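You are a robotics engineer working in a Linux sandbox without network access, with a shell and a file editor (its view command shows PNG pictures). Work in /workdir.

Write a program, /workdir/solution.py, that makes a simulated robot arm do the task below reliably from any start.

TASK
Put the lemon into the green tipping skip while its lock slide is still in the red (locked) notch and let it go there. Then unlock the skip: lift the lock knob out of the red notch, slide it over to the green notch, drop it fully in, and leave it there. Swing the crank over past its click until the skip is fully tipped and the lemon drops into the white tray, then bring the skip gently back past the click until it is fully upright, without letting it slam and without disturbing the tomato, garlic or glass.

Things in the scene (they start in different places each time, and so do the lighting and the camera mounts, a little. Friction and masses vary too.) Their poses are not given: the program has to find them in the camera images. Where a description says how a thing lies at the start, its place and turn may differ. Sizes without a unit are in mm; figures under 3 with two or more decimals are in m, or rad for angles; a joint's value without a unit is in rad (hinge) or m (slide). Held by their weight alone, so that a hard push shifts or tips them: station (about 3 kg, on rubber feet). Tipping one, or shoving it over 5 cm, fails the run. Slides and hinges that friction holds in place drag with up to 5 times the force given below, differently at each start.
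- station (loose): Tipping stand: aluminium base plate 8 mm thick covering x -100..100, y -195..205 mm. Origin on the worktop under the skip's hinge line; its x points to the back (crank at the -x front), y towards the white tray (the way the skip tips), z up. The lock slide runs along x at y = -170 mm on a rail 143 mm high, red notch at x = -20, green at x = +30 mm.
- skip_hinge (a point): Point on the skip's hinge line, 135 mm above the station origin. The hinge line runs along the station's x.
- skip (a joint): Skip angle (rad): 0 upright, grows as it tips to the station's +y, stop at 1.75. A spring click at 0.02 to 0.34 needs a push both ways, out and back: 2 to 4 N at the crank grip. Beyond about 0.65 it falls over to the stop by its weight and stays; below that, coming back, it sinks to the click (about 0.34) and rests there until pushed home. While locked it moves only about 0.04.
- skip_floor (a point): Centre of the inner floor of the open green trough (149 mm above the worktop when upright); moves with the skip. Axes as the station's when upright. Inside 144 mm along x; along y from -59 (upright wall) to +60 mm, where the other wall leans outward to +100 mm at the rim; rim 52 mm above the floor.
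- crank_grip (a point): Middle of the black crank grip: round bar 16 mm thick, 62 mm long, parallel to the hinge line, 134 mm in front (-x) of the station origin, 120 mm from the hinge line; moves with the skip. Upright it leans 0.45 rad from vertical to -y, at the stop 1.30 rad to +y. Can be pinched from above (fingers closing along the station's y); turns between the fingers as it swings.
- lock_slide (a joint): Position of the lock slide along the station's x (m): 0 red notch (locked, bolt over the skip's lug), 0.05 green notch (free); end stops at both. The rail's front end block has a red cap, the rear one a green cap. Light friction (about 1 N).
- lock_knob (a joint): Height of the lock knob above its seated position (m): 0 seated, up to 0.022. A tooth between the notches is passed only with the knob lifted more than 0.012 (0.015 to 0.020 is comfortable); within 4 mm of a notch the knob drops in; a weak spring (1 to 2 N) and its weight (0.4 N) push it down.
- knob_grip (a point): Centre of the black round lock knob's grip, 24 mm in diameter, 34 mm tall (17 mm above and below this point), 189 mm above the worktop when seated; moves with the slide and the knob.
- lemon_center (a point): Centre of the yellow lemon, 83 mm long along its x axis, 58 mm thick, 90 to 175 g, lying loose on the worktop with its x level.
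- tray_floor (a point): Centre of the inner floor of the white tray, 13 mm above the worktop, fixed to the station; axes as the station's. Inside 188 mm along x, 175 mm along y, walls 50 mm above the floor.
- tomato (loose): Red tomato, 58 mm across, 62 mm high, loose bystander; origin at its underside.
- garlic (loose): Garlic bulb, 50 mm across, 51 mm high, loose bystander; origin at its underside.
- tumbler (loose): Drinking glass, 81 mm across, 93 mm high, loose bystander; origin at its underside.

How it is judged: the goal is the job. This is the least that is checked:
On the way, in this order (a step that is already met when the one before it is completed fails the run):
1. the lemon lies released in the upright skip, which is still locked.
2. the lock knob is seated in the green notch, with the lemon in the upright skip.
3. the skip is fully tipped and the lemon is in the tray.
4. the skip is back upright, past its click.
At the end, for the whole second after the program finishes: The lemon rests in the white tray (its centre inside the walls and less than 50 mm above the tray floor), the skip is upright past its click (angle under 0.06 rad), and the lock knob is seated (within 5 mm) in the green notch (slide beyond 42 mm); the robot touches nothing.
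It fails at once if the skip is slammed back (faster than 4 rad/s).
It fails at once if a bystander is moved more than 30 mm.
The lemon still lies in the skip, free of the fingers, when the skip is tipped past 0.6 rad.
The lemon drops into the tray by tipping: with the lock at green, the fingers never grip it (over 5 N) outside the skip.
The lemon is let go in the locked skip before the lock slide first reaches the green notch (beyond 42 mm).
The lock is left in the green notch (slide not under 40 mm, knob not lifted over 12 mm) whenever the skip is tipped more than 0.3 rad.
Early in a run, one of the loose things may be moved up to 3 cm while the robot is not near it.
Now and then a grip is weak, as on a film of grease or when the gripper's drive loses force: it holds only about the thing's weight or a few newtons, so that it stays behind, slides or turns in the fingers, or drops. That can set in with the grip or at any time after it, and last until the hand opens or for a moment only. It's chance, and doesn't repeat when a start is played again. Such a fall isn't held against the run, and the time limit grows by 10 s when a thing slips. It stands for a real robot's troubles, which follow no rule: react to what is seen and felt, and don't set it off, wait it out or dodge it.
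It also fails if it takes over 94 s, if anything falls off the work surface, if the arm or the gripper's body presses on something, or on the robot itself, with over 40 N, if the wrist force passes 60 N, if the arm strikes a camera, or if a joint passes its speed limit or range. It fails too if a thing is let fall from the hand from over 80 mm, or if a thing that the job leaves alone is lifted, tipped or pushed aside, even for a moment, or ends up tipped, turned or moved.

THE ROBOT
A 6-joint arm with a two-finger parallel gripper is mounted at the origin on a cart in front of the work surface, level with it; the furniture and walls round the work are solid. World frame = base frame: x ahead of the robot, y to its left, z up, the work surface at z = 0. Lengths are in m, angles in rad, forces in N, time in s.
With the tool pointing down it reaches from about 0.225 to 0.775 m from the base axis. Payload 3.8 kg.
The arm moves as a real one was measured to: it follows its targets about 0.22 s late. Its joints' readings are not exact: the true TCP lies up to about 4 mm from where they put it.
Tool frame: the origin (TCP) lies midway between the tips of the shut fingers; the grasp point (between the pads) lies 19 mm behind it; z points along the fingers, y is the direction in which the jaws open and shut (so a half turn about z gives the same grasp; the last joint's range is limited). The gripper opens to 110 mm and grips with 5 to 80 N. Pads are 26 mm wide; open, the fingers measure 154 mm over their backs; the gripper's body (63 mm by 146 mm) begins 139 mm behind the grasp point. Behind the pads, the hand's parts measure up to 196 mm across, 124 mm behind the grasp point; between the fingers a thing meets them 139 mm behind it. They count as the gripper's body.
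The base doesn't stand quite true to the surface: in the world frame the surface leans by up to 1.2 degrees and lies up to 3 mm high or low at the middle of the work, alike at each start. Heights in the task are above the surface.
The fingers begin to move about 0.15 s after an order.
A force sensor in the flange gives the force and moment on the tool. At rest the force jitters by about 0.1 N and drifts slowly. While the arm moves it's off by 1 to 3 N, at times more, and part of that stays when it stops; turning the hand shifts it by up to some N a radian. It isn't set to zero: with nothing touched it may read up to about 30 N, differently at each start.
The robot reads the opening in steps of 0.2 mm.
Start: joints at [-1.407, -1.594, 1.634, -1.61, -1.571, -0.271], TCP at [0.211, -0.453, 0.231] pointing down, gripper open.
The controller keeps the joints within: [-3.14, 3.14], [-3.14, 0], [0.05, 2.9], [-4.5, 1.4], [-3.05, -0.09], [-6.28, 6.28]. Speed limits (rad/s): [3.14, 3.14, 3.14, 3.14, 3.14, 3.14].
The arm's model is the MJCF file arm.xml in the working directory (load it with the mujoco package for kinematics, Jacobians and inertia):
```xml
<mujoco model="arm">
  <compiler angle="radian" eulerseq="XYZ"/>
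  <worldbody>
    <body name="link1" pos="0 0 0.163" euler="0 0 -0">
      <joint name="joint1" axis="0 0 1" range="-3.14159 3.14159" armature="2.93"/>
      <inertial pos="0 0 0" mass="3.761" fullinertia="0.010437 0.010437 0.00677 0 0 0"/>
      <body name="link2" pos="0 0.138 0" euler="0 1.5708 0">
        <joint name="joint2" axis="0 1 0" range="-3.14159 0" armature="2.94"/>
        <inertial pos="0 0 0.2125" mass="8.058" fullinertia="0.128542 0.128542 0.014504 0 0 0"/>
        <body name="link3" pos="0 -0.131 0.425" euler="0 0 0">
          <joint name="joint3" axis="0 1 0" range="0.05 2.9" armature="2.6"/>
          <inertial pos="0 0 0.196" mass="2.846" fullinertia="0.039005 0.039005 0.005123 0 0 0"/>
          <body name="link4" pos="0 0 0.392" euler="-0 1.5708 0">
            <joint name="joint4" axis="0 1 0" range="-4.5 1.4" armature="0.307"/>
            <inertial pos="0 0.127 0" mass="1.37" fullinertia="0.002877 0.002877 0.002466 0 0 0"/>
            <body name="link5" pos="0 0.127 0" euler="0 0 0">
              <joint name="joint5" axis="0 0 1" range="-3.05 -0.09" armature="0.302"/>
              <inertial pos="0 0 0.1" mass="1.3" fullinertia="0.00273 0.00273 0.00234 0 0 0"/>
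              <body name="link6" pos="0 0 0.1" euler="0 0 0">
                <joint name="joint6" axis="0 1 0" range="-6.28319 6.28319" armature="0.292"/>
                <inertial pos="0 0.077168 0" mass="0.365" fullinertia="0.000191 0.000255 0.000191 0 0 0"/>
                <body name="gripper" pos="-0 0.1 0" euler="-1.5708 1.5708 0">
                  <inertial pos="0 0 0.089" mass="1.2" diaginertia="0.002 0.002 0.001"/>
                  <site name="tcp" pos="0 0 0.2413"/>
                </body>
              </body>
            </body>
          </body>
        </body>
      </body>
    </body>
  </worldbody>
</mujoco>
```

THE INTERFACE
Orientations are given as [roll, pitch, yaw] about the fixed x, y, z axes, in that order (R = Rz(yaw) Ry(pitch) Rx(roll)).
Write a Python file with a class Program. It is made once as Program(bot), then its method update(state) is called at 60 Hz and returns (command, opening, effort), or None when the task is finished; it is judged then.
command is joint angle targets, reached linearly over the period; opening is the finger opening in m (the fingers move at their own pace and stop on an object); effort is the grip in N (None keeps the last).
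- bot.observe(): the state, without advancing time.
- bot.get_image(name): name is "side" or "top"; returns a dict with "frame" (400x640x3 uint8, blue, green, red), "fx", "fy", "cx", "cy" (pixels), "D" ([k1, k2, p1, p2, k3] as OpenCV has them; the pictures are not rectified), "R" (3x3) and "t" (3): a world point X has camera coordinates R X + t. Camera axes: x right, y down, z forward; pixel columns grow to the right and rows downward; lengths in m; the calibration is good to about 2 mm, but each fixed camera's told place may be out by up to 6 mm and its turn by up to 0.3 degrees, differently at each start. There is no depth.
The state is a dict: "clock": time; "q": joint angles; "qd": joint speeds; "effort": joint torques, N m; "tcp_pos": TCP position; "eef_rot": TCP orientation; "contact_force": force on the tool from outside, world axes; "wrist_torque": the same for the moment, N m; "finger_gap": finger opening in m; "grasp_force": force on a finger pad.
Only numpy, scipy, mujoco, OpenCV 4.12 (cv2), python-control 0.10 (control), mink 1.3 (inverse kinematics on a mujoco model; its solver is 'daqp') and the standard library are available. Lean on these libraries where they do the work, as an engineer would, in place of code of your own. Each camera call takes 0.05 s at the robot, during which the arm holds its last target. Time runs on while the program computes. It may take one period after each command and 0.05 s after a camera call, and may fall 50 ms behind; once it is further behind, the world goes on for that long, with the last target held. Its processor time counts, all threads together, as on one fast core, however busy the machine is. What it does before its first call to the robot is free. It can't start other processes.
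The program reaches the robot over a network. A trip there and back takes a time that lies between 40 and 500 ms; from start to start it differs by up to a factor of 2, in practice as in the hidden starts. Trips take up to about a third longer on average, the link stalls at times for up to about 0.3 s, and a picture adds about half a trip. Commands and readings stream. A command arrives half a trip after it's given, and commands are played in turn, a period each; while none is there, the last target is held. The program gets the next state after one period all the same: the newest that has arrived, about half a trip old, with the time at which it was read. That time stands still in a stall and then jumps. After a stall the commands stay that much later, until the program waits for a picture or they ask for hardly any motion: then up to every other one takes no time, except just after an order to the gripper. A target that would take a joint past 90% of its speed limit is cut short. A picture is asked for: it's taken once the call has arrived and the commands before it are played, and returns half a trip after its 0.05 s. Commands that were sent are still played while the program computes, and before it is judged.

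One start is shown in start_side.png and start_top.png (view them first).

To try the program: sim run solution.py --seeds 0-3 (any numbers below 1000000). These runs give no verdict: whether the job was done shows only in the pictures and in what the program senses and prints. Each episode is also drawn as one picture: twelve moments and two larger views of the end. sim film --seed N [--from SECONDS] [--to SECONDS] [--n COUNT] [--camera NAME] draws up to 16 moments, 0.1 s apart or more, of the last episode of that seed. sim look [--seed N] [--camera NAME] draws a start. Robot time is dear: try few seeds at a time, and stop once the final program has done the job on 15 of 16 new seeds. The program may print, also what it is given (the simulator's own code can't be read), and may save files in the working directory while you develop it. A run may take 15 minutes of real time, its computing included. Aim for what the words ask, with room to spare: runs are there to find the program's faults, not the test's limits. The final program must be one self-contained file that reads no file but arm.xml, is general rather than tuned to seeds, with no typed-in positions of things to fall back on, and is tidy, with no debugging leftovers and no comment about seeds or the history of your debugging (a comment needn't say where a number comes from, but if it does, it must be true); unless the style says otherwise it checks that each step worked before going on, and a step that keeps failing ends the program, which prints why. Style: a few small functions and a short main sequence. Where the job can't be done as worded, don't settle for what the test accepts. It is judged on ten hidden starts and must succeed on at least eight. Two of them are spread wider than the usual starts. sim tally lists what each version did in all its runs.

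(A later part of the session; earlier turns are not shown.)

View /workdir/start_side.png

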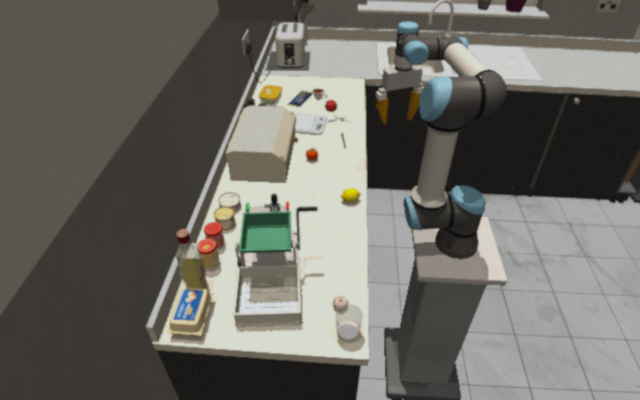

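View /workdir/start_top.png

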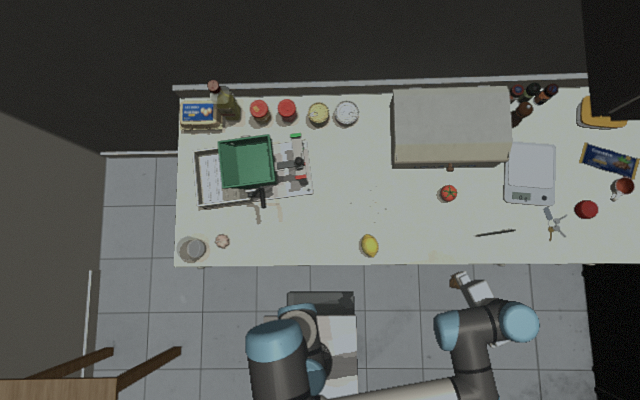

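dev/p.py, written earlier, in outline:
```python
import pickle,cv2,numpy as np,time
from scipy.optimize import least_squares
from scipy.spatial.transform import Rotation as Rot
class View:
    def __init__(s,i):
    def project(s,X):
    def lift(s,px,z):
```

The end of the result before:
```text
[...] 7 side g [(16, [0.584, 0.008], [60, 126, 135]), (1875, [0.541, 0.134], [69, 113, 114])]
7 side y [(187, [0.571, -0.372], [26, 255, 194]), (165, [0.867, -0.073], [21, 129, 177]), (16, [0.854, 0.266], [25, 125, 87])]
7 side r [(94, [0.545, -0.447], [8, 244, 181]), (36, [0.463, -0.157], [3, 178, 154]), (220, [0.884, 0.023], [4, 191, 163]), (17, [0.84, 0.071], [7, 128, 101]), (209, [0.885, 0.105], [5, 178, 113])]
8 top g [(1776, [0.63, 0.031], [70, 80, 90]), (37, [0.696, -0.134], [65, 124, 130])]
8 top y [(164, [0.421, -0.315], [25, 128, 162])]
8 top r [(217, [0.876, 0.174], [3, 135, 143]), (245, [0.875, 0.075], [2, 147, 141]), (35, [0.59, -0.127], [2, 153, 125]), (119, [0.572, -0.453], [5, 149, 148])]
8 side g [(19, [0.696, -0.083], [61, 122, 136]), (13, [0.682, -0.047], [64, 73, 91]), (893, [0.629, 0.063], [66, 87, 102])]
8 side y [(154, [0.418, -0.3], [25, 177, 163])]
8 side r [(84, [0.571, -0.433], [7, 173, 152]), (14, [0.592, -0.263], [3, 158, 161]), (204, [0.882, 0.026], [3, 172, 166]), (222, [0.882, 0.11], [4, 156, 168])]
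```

```bash
cd /workdir; cat > dev/p2.py <<'E'
from p import *
rows=[]
for k in (0,3,4,5,6,7,8):
    d=pickle.load(open(f'cap_{k}.pkl','rb')); row=[]
    for n,sl in(('top',np.s_[80:310,170:500]),('side',np.s_[80:310,190:440])):
        f=d[n][0]['frame'][sl].astype(np.float32); b,g,r=f.transpose(2,0,1)
        G=np.minimum(g-r,3*(g-b)); Y=np.minimum(r,g)-b-2*np.abs(r-g)*0-np.maximum(0,2*(r-g)-.3*(r-b)); Rr=r-np.maximum(g,b)
        row+= [f.astype(np.uint8)] if n=='top' else []
        row+=[np.clip(np.dstack([Y*2,G*5,Rr*2]),0,255).astype(np.uint8)]
    rows.append(np.hstack(row))
im=np.vstack(rows+[rows[0]]); h=len(im)//2
cv2.imwrite('v.png',np.hstack([im[:h],im[h:]]))
E
cd dev; python p2.py
```

View /workdir/dev/v.png

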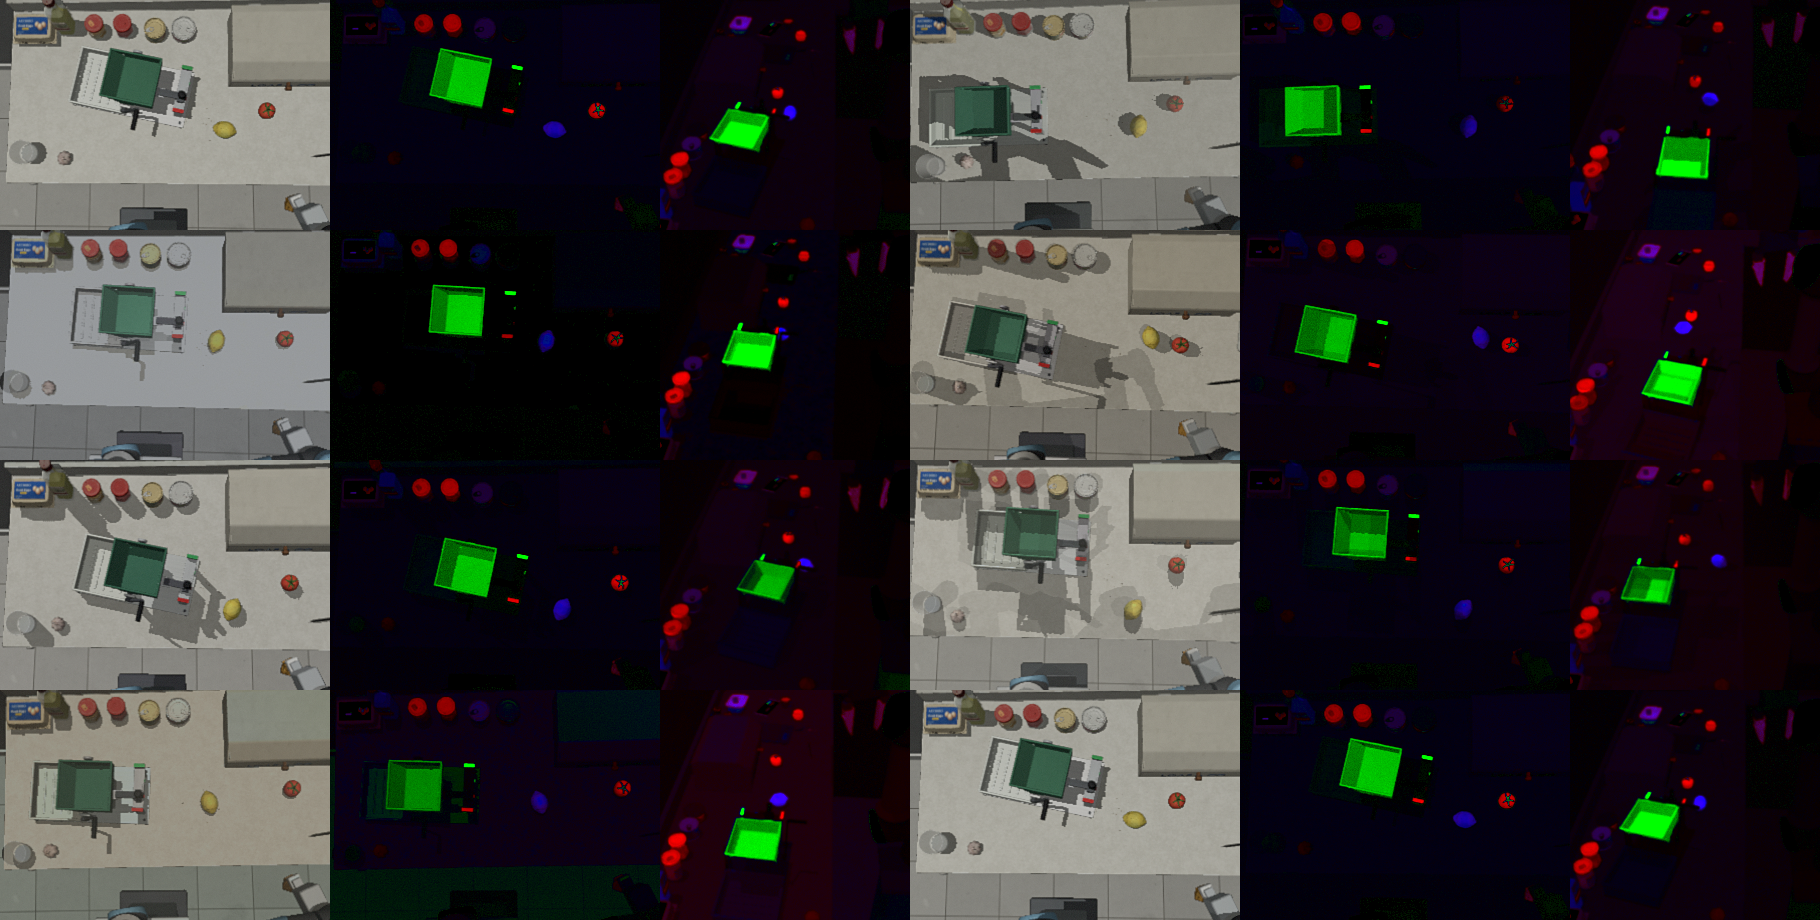

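```bash
cd /workdir/dev; cat > p3.py <<'E'
from p import *
np.set_printoptions(precision=4,suppress=True,linewidth=200)
def maps(v):
    f=v.bgr.astype(np.float32)
    px=v.project([[x,y,0] for x in np.linspace(.3,.7,12) for y in np.linspace(-.4,.4,20)]).astype(int)
    w=np.median(f[px[:,1],px[:,0]],0); f=f*(170/w)
    b,g,r=cv2.split(f)
    return dict(g=np.minimum(g-r,3*(g-b)),y=np.minimum(r,g)-b-2*np.maximum(0,r-g-.15*(r-b)),r=r-np.maximum(g,b),f=f)
def blobs(m,th,amin):
    N,lab,st,c=cv2.connectedComponentsWithStats((m>th).astype(np.uint8))
    return [(st[j,4],c[j],lab==j) for j in range(1,N) if st[j,4]>=amin]
def outline(m,mask,th):
    S=4
    x,y,w,h=cv2.boundingRect(mask.astype(np.uint8)); x-=3;y-=3;w+=6;h+=6
    mm=(m*cv2.dilate(mask.astype(np.uint8),np.ones((3,3))))[y:y+h,x:x+w]
    big=cv2.resize(mm,None,fx=S,fy=S,interpolation=cv2.INTER_LINEAR)
    c=max(cv2.findContours((big>th).astype(np.uint8),cv2.RETR_EXTERNAL,cv2.CHAIN_APPROX_NONE)[0],key=len)[:,0]
    return (c+.5)/S-.5+[x,y]
T=.004
SK=np.array([[sx*(.072+T),y,z] for sx in(-1,1) for y,z in((-.059-T,.149-T),(.061,.149-T),(.1+T,.2),(-.059-T,.201))])
from scipy.spatial import ConvexHull
def dist(v,P,pts):
    e=ConvexHull(v.project(P)).equations
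    return (pts@e[:,:2].T+e[:,2]).max(1)
for k in range(10):
    d=pickle.load(open(f'cap_{k}.pkl','rb')); res={}
    for n in('top','side'):
        v=View(d[n][0]); M=maps(v)
        a,c,mask=max(blobs(M['g'],14,10),key=lambda b:b[0])
        th=.45*np.median(M['g'][mask])
        pts=outline(M['g'],mask,th)[::4]
        c=v.lift(c,.19)[0]
        t=time.time()
        r=least_squares(lambda p:dist(v,W(p,SK),pts)-p[3],[c[0],c[1]-.02,0,0],loss='soft_l1',f_scale=.4,x_scale=[.003,.003,.03,1])
        res[n]=r.x
        Ri=Rot.from_euler('z',-r.x[2])
        o=[]
        if n=='top':
          for key,th2 in(('g',30),('r',40)):
            for a,c,mk in blobs(M[key],th2,15):
                w=M[key][mk]; yx=np.argwhere(mk); c=(yx[:,::-1]*w[:,None]).sum(0)/w.sum()
                L=Ri.apply(v.lift(c,.155)[0]-[*r.x[:2],0])
                if abs(L[1]+.17)<.03 and abs(L[0])<.12:o.append(L[:2])
          for a,c,mk in blobs(M['y'],30,30): o.append((int(a),v.lift(c,.029)[0,:2],int(np.median(M['y'][mk]))))
        else:
          for a,c,mk in blobs(M['y'],30,30): o.append((int(a),v.lift(c,.029)[0,:2],int(np.median(M['y'][mk]))))
        print(k,n,r.x,'rms %.2f th %.0f'%(np.sqrt(np.mean(r.fun**2)),th),'%.3f'%(time.time()-t),*o)
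    print('   diff',res['top']-res['side'])
E
python p3.py
```

```text
0 top [ 0.6516  0.0049 -0.2129 -0.5811] rms 0.33 th 17 0.019 [ 0.0729 -0.1444] [-0.0683 -0.1449] (281, array([ 0.5076, -0.2785]), 71)
0 side [ 0.6413  0.0062 -0.2136 -0.4674] rms 1.92 th 17 0.011 (117, array([-0.6975, -2.8362]), 38) (213, array([ 0.8268, -1.0075]), 67) (104, array([ 0.24  , -0.8772]), 37) (147, array([ 0.4991, -0.27  ]), 124) (117, array([ 0.8618, -0.065 ]), 34) (381, array([0.9029, 0.2357]), 35)
   diff [ 0.0103 -0.0014  0.0008 -0.1137]
1 top [ 0.5483  0.0531  0.1996 -0.4561] rms 0.26 th 19 0.017 [ 0.0732 -0.144 ] [-0.0677 -0.1429] (277, array([ 0.5479, -0.2482]), 71)
1 side [ 0.5492  0.0323  0.1844 -0.1012] rms 1.67 th 18 0.011 (61, array([-0.6985, -2.801 ]), 40) (222, array([ 0.8305, -1.0391]), 78) (80, array([ 0.2341, -0.905 ]), 35) (55, array([ 0.5526, -0.2844]), 111) (132, array([ 0.8661, -0.0807]), 35) (395, array([0.9066, 0.2215]), 38)
   diff [-0.0009  0.0208  0.0151 -0.3549]
2 top [ 0.6399 -0.0582 -0.1777 -0.599 ] rms 0.27 th 17 0.018 [ 0.0725 -0.1436] [-0.0687 -0.1436] (261, array([ 0.4229, -0.169 ]), 68)
2 side [ 0.6411 -0.0555 -0.1761 -0.861 ] rms 1.53 th 20 0.011 (43, array([-0.6428, -2.6854]), 37) (232, array([ 0.8431, -1.0089]), 69) (146, array([ 0.249 , -0.8582]), 53) (215, array([ 0.4283, -0.1558]), 126) (133, array([ 0.8752, -0.0625]), 33) (333, array([0.9142, 0.2403]), 36)
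   diff [-0.0013 -0.0027 -0.0016  0.262 ]
3 top [ 0.6242 -0.0032 -0.0474 -0.7277] rms 0.31 th 18 0.015 [ 0.072  -0.1445] [-0.0695 -0.1435] (170, array([0.9208, 0.3073]), 33) (216, array([ 0.8668, -0.043 ]), 37) (251, array([ 0.5531, -0.2776]), 66)
3 side [ 0.6225 -0.0114 -0.0721 -0.4863] rms 1.87 th 18 0.009 (202, array([ 0.834 , -1.0359]), 59) (89, array([ 0.2392, -0.8886]), 35) (40, array([ 0.5486, -0.2924]), 63) (70, array([ 0.8725, -0.0799]), 31) (377, array([0.9146, 0.2236]), 38)
   diff [ 0.0018  0.0082  0.0247 -0.2414]
4 top [ 0.5562 -0.0218 -0.2022 -0.5606] rms 0.25 th 17 0.019 [ 0.0728 -0.1441] [-0.0681 -0.1439] (178, array([0.9107, 0.3045]), 33) (291, array([ 0.4439, -0.3129]), 77)
4 side [ 0.5723 -0.0373 -0.2312 -1.3205] rms 3.78 th 15 0.016 (154, array([-0.6866, -2.9021]), 45) (214, array([ 0.8513, -1.0374]), 50) (73, array([ 0.1068, -0.9377]), 39) (104, array([ 0.4605, -0.3285]), 112) (107, array([ 0.8817, -0.0807]), 33) (398, array([0.9231, 0.2235]), 39)
   diff [-0.0161  0.0156  0.0291  0.7599]
5 top [ 0.5722  0.1397 -0.0537 -0.8128] rms 0.52 th 14 0.018 [ 0.0728 -0.146 ] [-0.0683 -0.1466] (418, array([ 0.8148, -0.9865]), 36) (93, array([ 0.8717, -0.039 ]), 34) (260, array([ 0.53  , -0.2355]), 58)
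5 side [ 0.5747  0.116  -0.064  -0.3891] rms 0.29 th 20 0.009 (256, array([ 0.8376, -1.0563]), 84) (43, array([ 0.0654, -1.0033]), 34) (112, array([ 0.2372, -0.9066]), 35) (210, array([ 0.5349, -0.2511]), 129) (142, array([ 0.8676, -0.0859]), 38) (419, array([0.9084, 0.2181]), 40)
   diff [-0.0024  0.0237  0.0103 -0.4237]
6 top [ 0.5407  0.1538  0.014  -0.1837] rms 0.31 th 18 0.015 [ 0.0743 -0.1452] [-0.0667 -0.1435] (228, array([ 0.4939, -0.3368]), 61)
6 side [ 0.5496  0.1445 -0.0031 -0.2723] rms 0.42 th 17 0.009 (229, array([ 0.8464, -1.0473]), 84) (79, array([ 0.0884, -0.9533]), 36) (109, array([ 0.2473, -0.888 ]), 36) (183, array([ 0.5049, -0.3339]), 100) (136, array([ 0.8763, -0.0843]), 38) (431, array([0.9147, 0.2219]), 47)
   diff [-0.0089  0.0094  0.0171  0.0886]
7 top [ 0.547   0.1124 -0.1726 -0.2873] rms 0.42 th 17 0.019 [ 0.0741 -0.1455] [-0.0666 -0.146 ] (30, array([ 0.8382, -0.9574]), 34) (35, array([ 0.692 , -0.9449]), 38) (41, array([ 0.6283, -1.1038]), 38) (282, array([ 0.57  , -0.3777]), 94)
7 side [ 0.5448  0.1041 -0.1593 -0.4626] rms 0.33 th 27 0.010 (284, array([-0.7295, -2.9727]), 49) (56, array([-1.0097, -3.1355]), 61) (253, array([ 0.8376, -1.0261]), 87) (173, array([ 0.0883, -0.9495]), 63) (167, array([ 0.242 , -0.8874]), 69) (197, array([ 0.5718, -0.3711]), 184) (181, array([ 0.8664, -0.0718]), 44) (397, array([0.9062, 0.2282]), 34)
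   diff [ 0.0021  0.0083 -0.0133  0.1752]
8 top [ 0.6445  0.0124 -0.0479 -0.4777] rms 0.38 th 12 0.015 [ 0.0715 -0.1439] [-0.0693 -0.1416] (238, array([ 0.4211, -0.3103]), 64)
8 side [ 0.6462  0.0059 -0.0728 -0.2172] rms 1.82 th 13 0.008 (216, array([ 0.8285, -1.027 ]), 60) (172, array([ 0.4184, -0.3015]), 96) (138, array([ 0.8641, -0.072 ]), 37) (341, array([0.9093, 0.2305]), 35)
   diff [-0.0017  0.0065  0.025  -0.2606]
9 top [ 0.674  -0.0358 -0.0605 -0.7552] rms 0.37 th 18 0.016 [ 0.0709 -0.1438] [-0.0704 -0.1432] (132, array([ 0.8693, -0.0474]), 35) (270, array([ 0.4392, -0.3199]), 68)
9 side [ 0.6802 -0.0499 -0.078  -0.3979] rms 1.68 th 16 0.008 (197, array([ 0.8404, -1.0451]), 64) (177, array([ 0.4478, -0.3221]), 103) (267, array([0.9157, 0.2194]), 31)
   diff [-0.0063  0.0141  0.0175 -0.3573]
```

```bash
cd /workdir/dev; sed -n '1,/^for k in range/p' p3.py | sed '$d' > lib.py; cat > p4.py <<'E'
from lib import *
Y0=-.026
SK=SK+[0,Y0,0]
tiles=[];allr=[]
for k in range(10):
    d=pickle.load(open(f'cap_{k}.pkl','rb')); res={}; rays={}
    for n in('top','side'):
        v=View(d[n][0]); M=maps(v)
        G=M['g']; op=cv2.morphologyEx(G,cv2.MORPH_OPEN,np.ones((1,1)))
        a,c,mask=max(blobs(M['g'],14,10),key=lambda b:b[0])
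        th=.45*np.median(M['g'][mask])
        pts=outline(M['g'],mask,th)[::4]
        c=v.lift(c,.19)[0]
        p0=[c[0],c[1],0,0]
        for loss in('soft_l1','cauchy'):
            r=least_squares(lambda p:dist(v,W(p,SK),pts)-p[3],p0,loss=loss,f_scale=.4,x_scale=[.003,.003,.03,1]);p0=r.x
        res[n]=p=r.x
        Ri=Rot.from_euler('z',-p[2]); o=np.array([*p[:2],0])
        gray=M['f'].max(2)
        for name,L,m,rad in(('gc',[.075,-.17,.15],G,8),('rc',[-.068,-.17,.15],M['r'],8),('knob',[-.02,-.17,.197],120-gray,6),('crank',[-.134,-.0522,.243],120-gray,11)):
            c=v.project(W(p,[L]))[0]; yy,xx=np.mgrid[:400,:640]
            for it in range(3):
                win=np.hypot(xx-c[0],yy-c[1])<rad; w=np.clip(m-.6*m[win].max(),0,None)*win
                c=np.array([(xx*w).sum(),(yy*w).sum()])/w.sum()
            rays[name,n]=(Ri.apply(v.eye-o),Ri.apply(v.lift(c,L[2])[0]-o))
        c=v.project(W(p,[[0,-.06,.18]]))[0].astype(int)
        S=5;x0,y0=c-[60,50]; t=cv2.resize(v.bgr[y0:y0+100,x0:x0+120],None,fx=S,fy=S,interpolation=cv2.INTER_CUBIC)
        for q in v.project(W(p,np.r_[SK,[[-.02,-.17,.206],[-.02,-.17,.172],[-.165,-.0522,.243],[-.103,-.0522,.243],[-.1,0,.135],[-.1,-.195,.008],[-.1,.205,.008]]])): cv2.circle(t,tuple(((q-[x0,y0]+.5)*S).astype(int)),2,(255,0,255),-1)
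        if k in (1,2,5,6): tiles.append(t)
    print(k,res['top'],res['top']-res['side'])
    allr.append([[rays[nm,n][1][:2] for n in('top','side')] for nm in('gc','rc','knob','crank')])
allr=np.array(allr)*1000
for i,nm in enumerate(('gc','rc','knob','crank')):
    print(nm);print(allr[:,i].reshape(-1,4).T.round(1))
cv2.imwrite('v.png',np.vstack([np.hstack(tiles[0::2]),np.hstack(tiles[1::2])]))
E
python p4.py
```

View /workdir/dev/v.png

```text
0 [ 0.6573  0.0302 -0.2149 -0.6162] [ 0.0102 -0.0021 -0.0003 -0.0297]
1 [ 0.5433  0.0786  0.1981 -0.4686] [-0.0011  0.0202  0.0072 -0.2908]
2 [ 0.6445 -0.0327 -0.1793 -0.6144] [-0.001  -0.0033 -0.001   0.2847]
3 [ 0.6256  0.0227 -0.0491 -0.7498] [ 0.0011  0.0072  0.0152 -0.1401]
4 [ 0.5614  0.0037 -0.203  -0.5703] [-0.0168  0.0128  0.0065  0.1495]
5 [ 0.5737  0.1645 -0.0583 -0.6615] [-0.0026  0.0225  0.0062 -0.2635]
6 [ 0.5404  0.1797  0.0135 -0.1605] [-0.0094  0.0095  0.0174  0.089 ]
7 [ 0.5514  0.1375 -0.1719 -0.2273] [ 0.0026  0.0076 -0.0111  0.2061]
8 [ 0.6458  0.0384 -0.0488 -0.4839] [-0.0026  0.006   0.022  -0.1639]
9 [ 0.6756 -0.0099 -0.0624 -0.7724] [-0.0068  0.0134  0.0102 -0.274 ]
gc
[[  73.8   74.4   73.5   73.    73.6   73.8   74.6   74.5   72.8   72. ]
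 [-169.8 -169.4 -169.4 -170.4 -170.1 -169.9 -169.3 -170.2 -170.3 -170.2]
 [  75.5   75.9   74.6   76.8   78.    77.3   78.6   74.1   76.5   75.7]
 [-170.  -171.1 -166.7 -172.6 -168.2 -172.4 -174.5 -169.7 -171.1 -172.3]]
rc
[[ -67.7  -66.9  -68.1  -69.   -67.7  -66.9  -65.8  -66.4  -67.7  -68.8]
 [-170.6 -169.1 -169.6 -169.6 -169.5 -169.6 -167.7 -170.4 -160.1 -168.8]
 [ -64.8  -65.   -72.   -65.8  -63.5  -65.1  -63.4  -66.5  -65.7  -67.6]
 [-176.2 -170.4 -231.7 -169.7 -174.3 -171.9 -173.  -169.7 -163.6 -166.8]]
knob
[[ -28.2  -27.1  -29.1  -32.5  -26.9  -29.4  -23.3  -24.4  -30.1  -35.9]
 [-176.  -171.2 -174.2 -173.6 -174.1 -177.4 -172.1 -177.7 -172.5 -170.4]
 [ -30.1  -18.5  -29.5  -25.8  -27.2  -24.5  -21.   -27.3  -26.8  -29.3]
 [-147.2 -148.4 -144.7 -148.9 -147.2 -154.5 -153.4 -149.9 -147.9 -145.8]]
crank
[[-130.3 -128.4 -133.3 -126.1 -133.  -124.4 -129.2 -132.  -131.3 -122. ]
 [ -53.2  -53.   -53.6  -47.3  -54.7  -51.9  -51.5  -57.9  -50.3  -43.5]
 [-133.6 -129.6 -133.4 -129.4 -137.6 -131.4 -133.6 -130.1 -133.7 -129.2]
 [ -47.4  -47.4  -46.   -45.3  -46.4  -50.3  -51.3  -48.5  -47.8  -42.9]]
```

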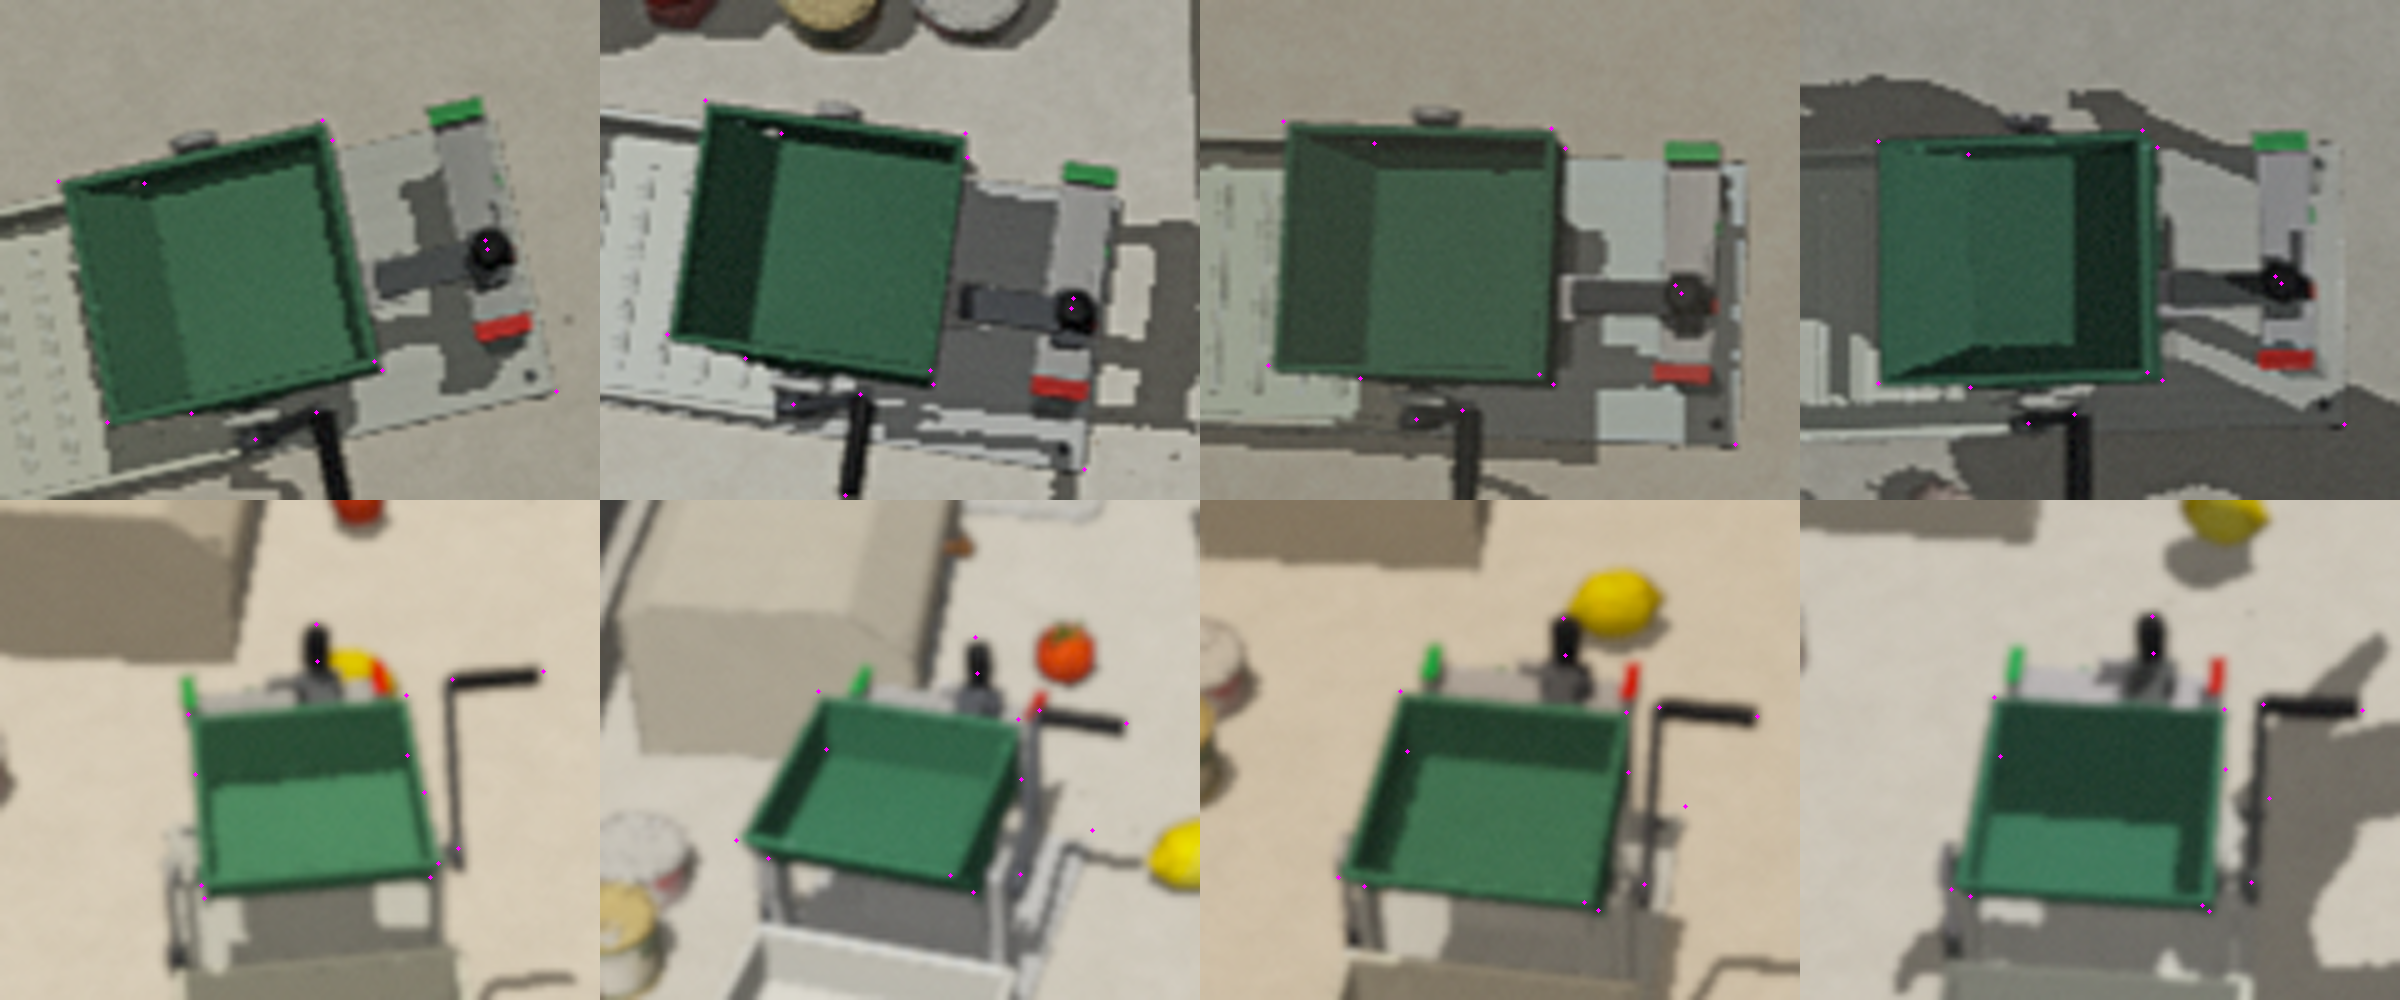

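```bash
cd /workdir/dev; cat > p5.py <<'E'
from lib import *
d=pickle.load(open('cap_7.pkl','rb'))
t=d['top'][0]['frame'][70:230,370:530]; s=d['side'][0]['frame'][60:220,200:360]; g=d['side'][0]['frame'][40:200,330:490]
cv2.imwrite('v.png',cv2.resize(np.hstack([t,s,g]),None,fx=4,fy=4,interpolation=cv2.INTER_CUBIC))
E
python p5.py
```

View /workdir/dev/v.png

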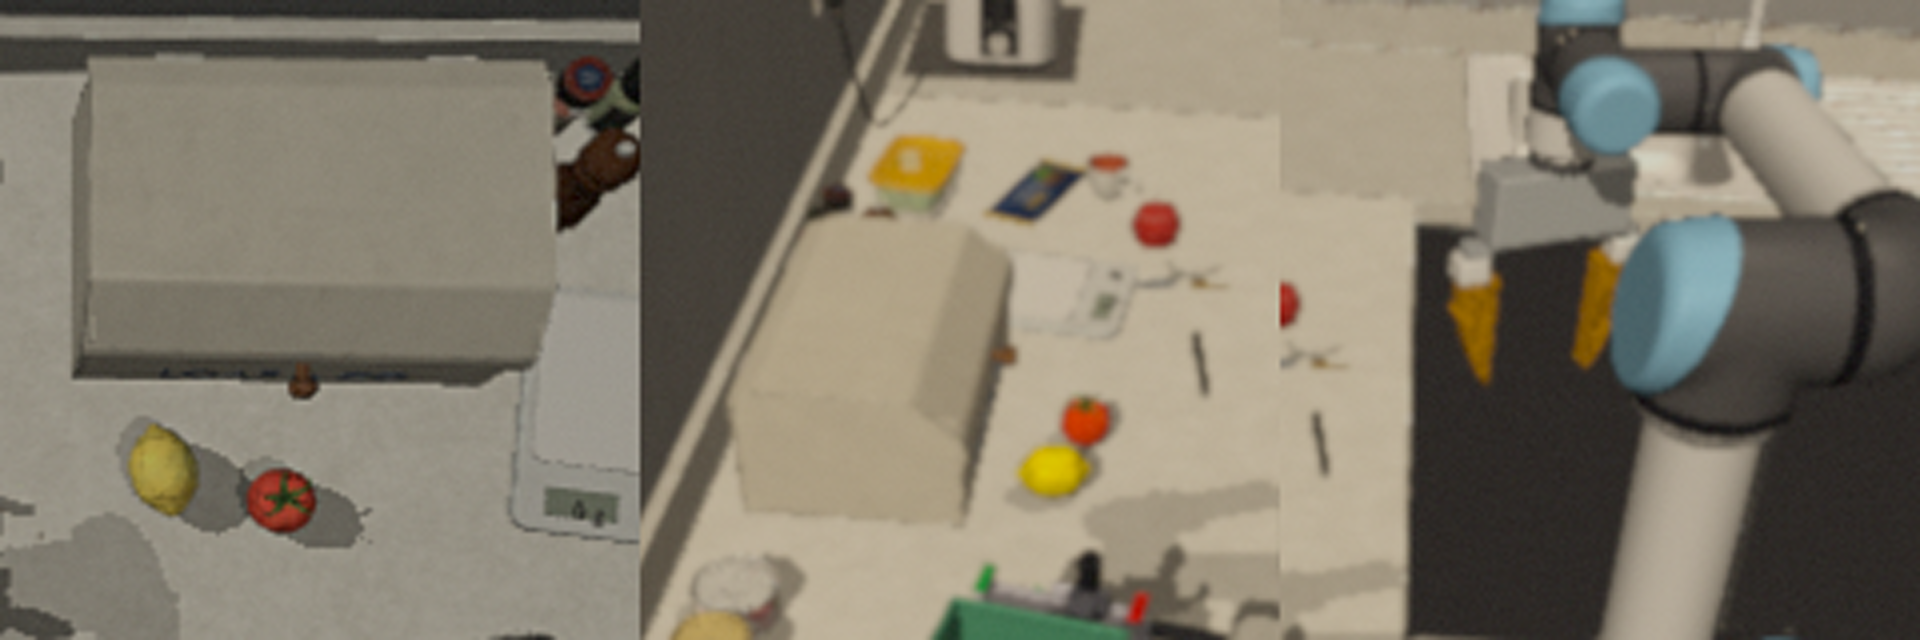

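```bash
cd /workdir/dev; cat > touch.py <<'E'
import numpy as np, mujoco, mink, pickle
from scipy.spatial.transform import Rotation as Rot
class Program:
    def __init__(s,bot):
        s.m=mujoco.MjModel.from_xml_path('arm.xml'); s.c=mink.Configuration(s.m)
        s.task=mink.FrameTask('tcp','site',1.,1.); s.bot=bot
        s.st=bot.observe(); s.c.update(s.st['q']); s.p=s.st['tcp_pos'].copy(); s.yaw=s.st['eef_rot'][2]; s.log=[]; s.g=s.main(); s.op=0.
    def ik(s):
        s.task.set_target(mink.SE3.from_rotation_and_translation(mink.SO3.from_rpy_radians(np.pi,0,s.yaw),s.p))
        for _ in range(2): s.c.integrate_inplace(mink.solve_ik(s.c,[s.task],1.,'daqp',damping=1e-9),1.)
        return s.c.q
    def move(s,p,yaw,T):
        p0,y0=s.p.copy(),s.yaw; n=int(T*60)
        for i in range(1,n+1):
            u=i/n;u=u**3*(10-15*u+6*u*u); s.p=p0+u*(np.array(p)-p0); s.yaw=y0+u*(yaw-y0); yield
    def wait(s,T):
        for _ in range(int(T*60)): yield
    def main(s):
        s.pics=[]
        for x,y,z in((.38,-.5,0),(.35,-.2,0),(.72,-.15,0),(.35,.05,0),(.54,.328,.013)):
            yield from s.move([*s.p[:2],.3],s.yaw,1.)
            yield from s.move([x,y,.3],np.pi/2,1.6)
            yield from s.move([x,y,z+.022],np.pi/2,1.5)
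            yield from s.wait(.5); s.pics.append((s.st,s.bot.get_image('side'),s.bot.get_image('top'))); yield from s.wait(.2)
            f0=s.st['contact_force'].copy()
            while s.st['contact_force'][2]-f0[2]<3 and s.p[2]>-.02:
                s.p[2]-=.006/60; yield
            print('hit',s.st['tcp_pos'],s.p); yield from s.wait(.6); print('  rest',s.st['tcp_pos'],s.st['contact_force']-f0)
        yield from s.move([*s.p[:2],.3],s.yaw,1.)
    def update(s,st):
        s.st=st
        try: next(s.g)
        except StopIteration:
            pickle.dump((s.log,s.pics),open('/workdir/dev/touch.pkl','wb')); return None
        s.log.append((st,s.p.copy())); return s.ik(),s.op,20
E
cd ..; sim run dev/touch.py --seeds 20; python -c "import matplotlib"
```

```text
seed 20: ran (47.85 s, 0.07 s of it while the program computed)
  peaks (forces smoothed over 0.04 s; joint_speed as a share of its limit): {'wrist_N': 47.08, 'joint_speed': 0.46}
  printed:
    hit [ 0.38002991 -0.50003072 -0.00285632] [ 0.38   -0.5    -0.0045]
      rest [ 0.38013642 -0.50028729 -0.00355098] [-2.00964219  4.84076475 14.30506156]
    hit [ 3.50050405e-01 -2.00043561e-01 -1.52771133e-04] [ 0.35   -0.2    -0.0018]
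      rest [ 0.35026578 -0.20029178 -0.00110994] [-5.56755765  6.5686953  22.55636611]
    hit [ 0.72006157 -0.15003259  0.00681221] [ 0.72   -0.15    0.0051]
      rest [ 0.72028982 -0.15011508  0.00624375] [-4.2204364   2.18625883 11.70320945]
    hit [0.35003322 0.04998219 0.00331373] [0.35   0.05   0.0004]
      rest [0.35059802 0.04988182 0.00151894] [-16.26221489   3.47248598  43.53458945]
    hit [0.54005239 0.32801662 0.02306219] [0.54   0.328  0.0214]
      rest [0.54027958 0.32811253 0.02231552] [-4.51082655 -1.29275488 13.40429291]
seed 20 drawn, picture: /workdir/pics/film_11_20.png
1 run
```

```bash
cd /workdir/dev; cat > p6.py <<'E'
from lib import *
import matplotlib; matplotlib.use('Agg'); import matplotlib.pyplot as plt
P=np.array([[.38,-.5,-.0027],[.35,-.2,0],[.72,-.15,.0069],[.35,.05,.0035],[.54,.328,.0102]])
A=np.c_[np.ones(5),P[:,:2]];c=np.linalg.lstsq(A,P[:,2])[0];print(c,A@c-P[:,2])
log,pics=pickle.load(open('touch.pkl','rb'))
t=np.array([s['clock'] for s,_ in log]);f,a=plt.subplots(3,1,figsize=(16,9))
a[0].plot(t,[s['contact_force']-log[0][0]['contact_force'] for s,_ in log]);a[0].set_ylim(-6,6)
a[1].plot(t,[s['tcp_pos'][2] for s,_ in log],t,[p[2] for _,p in log]);a[2].plot(t[:200],[s['finger_gap'] for s,_ in log][:200])
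plt.savefig('v.png')
T=[]
for st,s,tp in pics:
    v=View(s); c=v.project(st['tcp_pos'])[0]; x0,y0=c.astype(int)-[30,55]
    t=cv2.resize(v.bgr[y0:y0+70,x0:x0+60],None,fx=6,fy=6,interpolation=cv2.INTER_CUBIC); cv2.circle(t,tuple(((c-[x0,y0]+.5)*6).astype(int)),3,(255,0,0),-1);T.append(t)
a=np.hstack(T);b=np.hstack([p[2]['frame'][:,140:500] for p in pics]);cv2.imwrite('v2.png',np.vstack([a,b]))
E
python p6.py
```

View /workdir/dev/v.png

View /workdir/dev/v2.png

```text
[-0.0029  0.0163  0.0126] [-0.0003  0.0003  0.0001 -0.     -0.0001]
```

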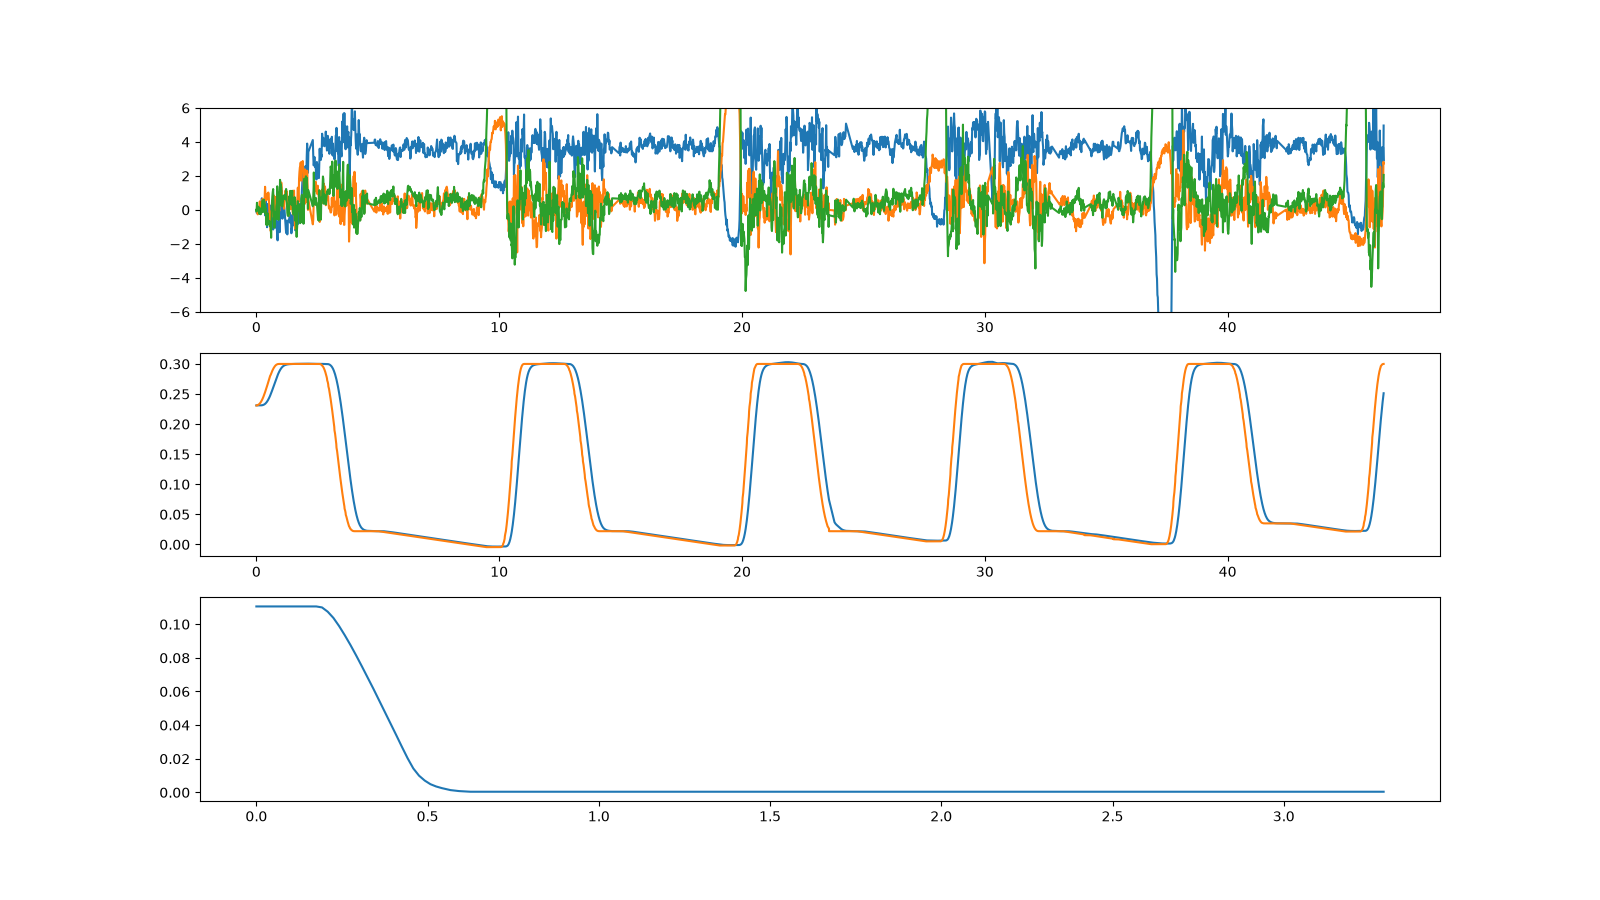

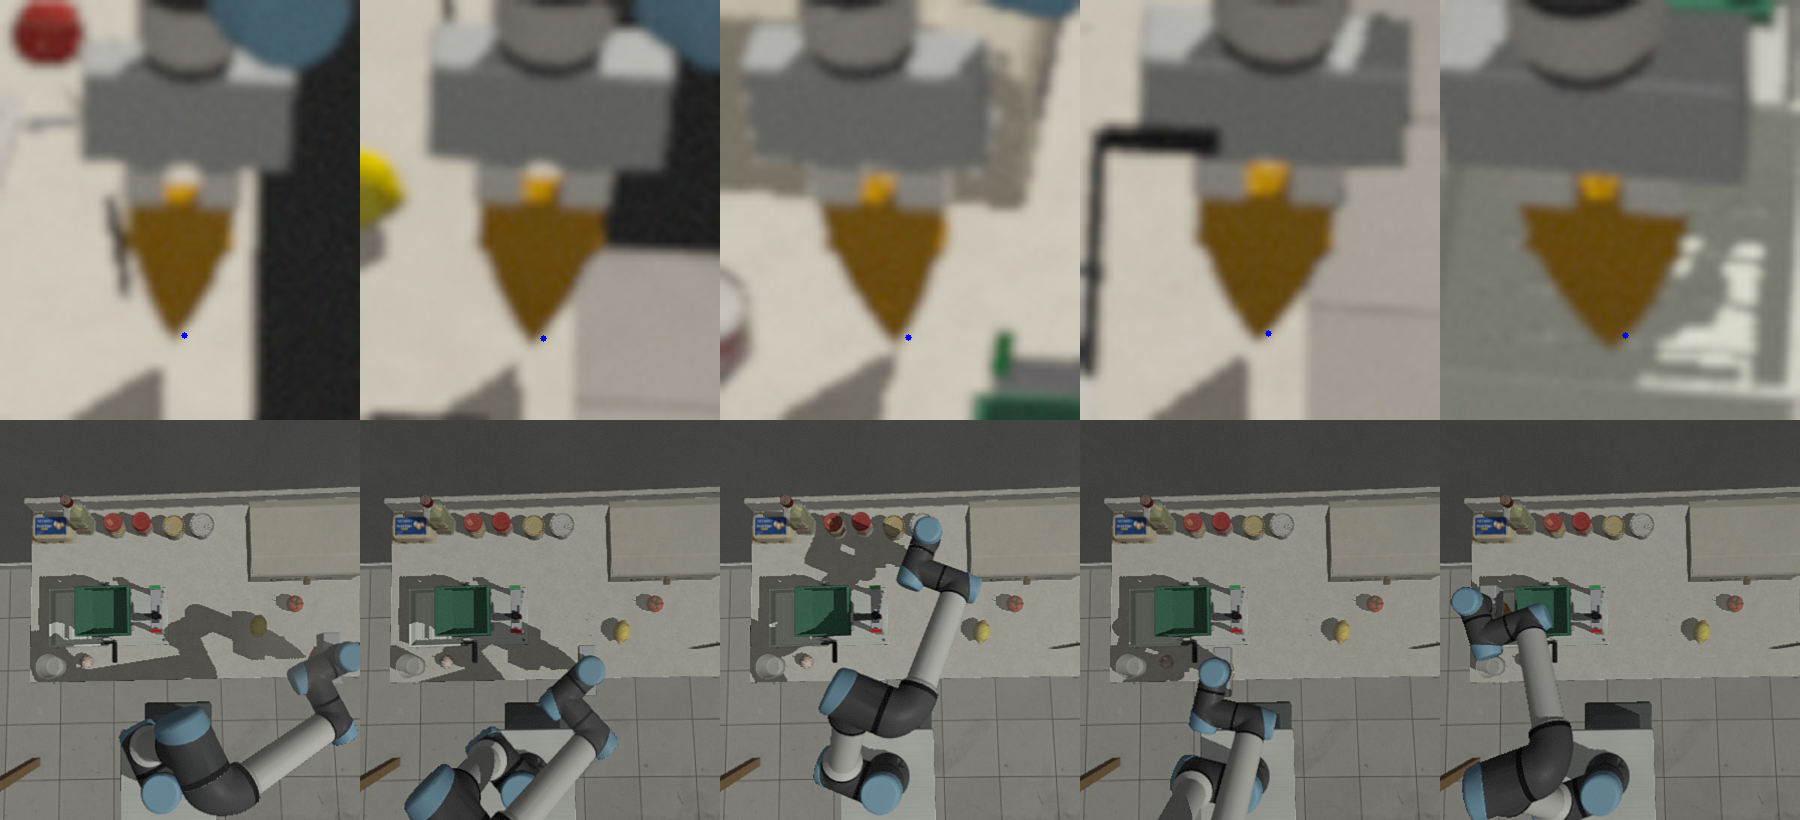

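```bash
cd /workdir/dev; cat > p7.py <<'E'
from lib import *
log,pics=pickle.load(open('touch.pkl','rb'))
data=[]
for st,s,tp in pics:
    v=View(s); f=maps(v)['f']; b,g,r=cv2.split(f); O=r-b
    c=v.project(st['tcp_pos']+[0,0,.04])[0].astype(int)
    bl=[x for x in blobs(O,45,30) if x[2][c[1],c[0]]][0]
    print('finger',np.median(f[bl[2]],0),np.percentile(((g-b)/(r-b+1e-3))[bl[2]],[5,50,95]))
    pts=outline(O,bl[2],.5*np.median(O[bl[2]]))[::2]; pts=pts[pts[:,1]>v.project(st['tcp_pos']+[0,0,.06])[0,1]]
    data.append((v,st,pts))
def hull(st,a,b,w):
    L=np.array([[sx*w,sy*t,-h] for sx in(-1,1) for sy in(-1,1) for h,t in((0,a),(.08,b))])
    return Rot.from_euler('xyz',st['eef_rot']).apply(L)+st['tcp_pos']
for w in(.009,.013):
  r=least_squares(lambda p:np.concatenate([dist(v,hull(st,p[0],p[1],w),pts-p[2+2*i:4+2*i]) for i,(v,st,pts) in enumerate(data)]),[.003,.035]+[0,0]*5,loss='soft_l1',f_scale=.4)
  print(w,r.x,np.std(r.fun))
for k in range(10):
    d=pickle.load(open(f'cap_{k}.pkl','rb'));o=[]
    for n in('top','side'):
        v=View(d[n][0]);M=maps(v);b,g,r=cv2.split(M['f'])
        for a,c,mk in blobs(M['y'],30,30):
            p=v.lift(c,.03)[0]
            if .3<p[0]<.7 and abs(p[1])<.5:o.append(np.percentile(((g-b)/(r-b+1e-3))[mk],[5,50]))
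        if n=='side':
            c=v.project([.16,-.475,.28])[0].astype(int);c=v.project([.275,-.425,.28])[0].astype(int);w=np.s_[c[1]-8:c[1]+8,c[0]-8:c[0]+8]; mk=(r-b)[w]>50
            o.append(np.percentile(((g-b)/(r-b+1e-3))[w][mk],[50,95]));o.append(np.median((r-b)[w][mk]))
    print(k,*o)
E
python p7.py
```

```text
finger [ 27.1121 101.7323 144.16  ] [0.4856 0.6337 0.6723]
finger [ 23.6885  91.3433 125.3285] [0.5568 0.6624 0.7029]
finger [ 19.4444  77.9817 105.6213] [0.6178 0.677  0.7128]
finger [ 25.8036 100.3279 140.1633] [0.53   0.6515 0.6891]
finger [ 19.931   83.01   132.3664] [0.3904 0.5547 0.593 ]
0.009 [ 0.      0.0397 -0.0295 -0.001  -0.0336 -0.002  -0.0304  0.0014 -0.0358 -0.0024 -0.0428  0.0047] 1.5199923201849475
0.013 [-0.      0.0358 -0.0134 -0.0003 -0.0151 -0.0008 -0.0139  0.0007 -0.0162 -0.001  -0.0188  0.0017] 1.4477587161059349
0 [0.8129 0.8569] [0.8455 0.902 ] [0.6957 0.7236] 86.392105
1 [0.8046 0.848 ] [0.7722 0.8983] [0.6887 0.7141] 82.79234
2 [0.8156 0.8536] [0.8494 0.9322] [0.723  0.7412] 110.1582
3 [0.7643 0.8697] [0.8164 0.8978] [0.6866 0.7078] 85.768875
4 [0.8101 0.8576] [0.805  0.8874] [0.6528 0.6826] 87.33516
5 [0.7728 0.8378] [0.8327 0.9005] [0.6911 0.7145] 88.858604
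6 [0.7986 0.841 ] [0.8227 0.9045] [0.6752 0.7037] 100.746475
7 [0.8114 0.8573] [0.8506 0.9277] [0.7296 0.7426] 140.79755
8 [0.7726 0.829 ] [0.8046 0.8881] [0.6032 0.6443] 62.564102
9 [0.7679 0.8462] [0.8273 0.9004] [0.6657 0.6908] 65.38461
```

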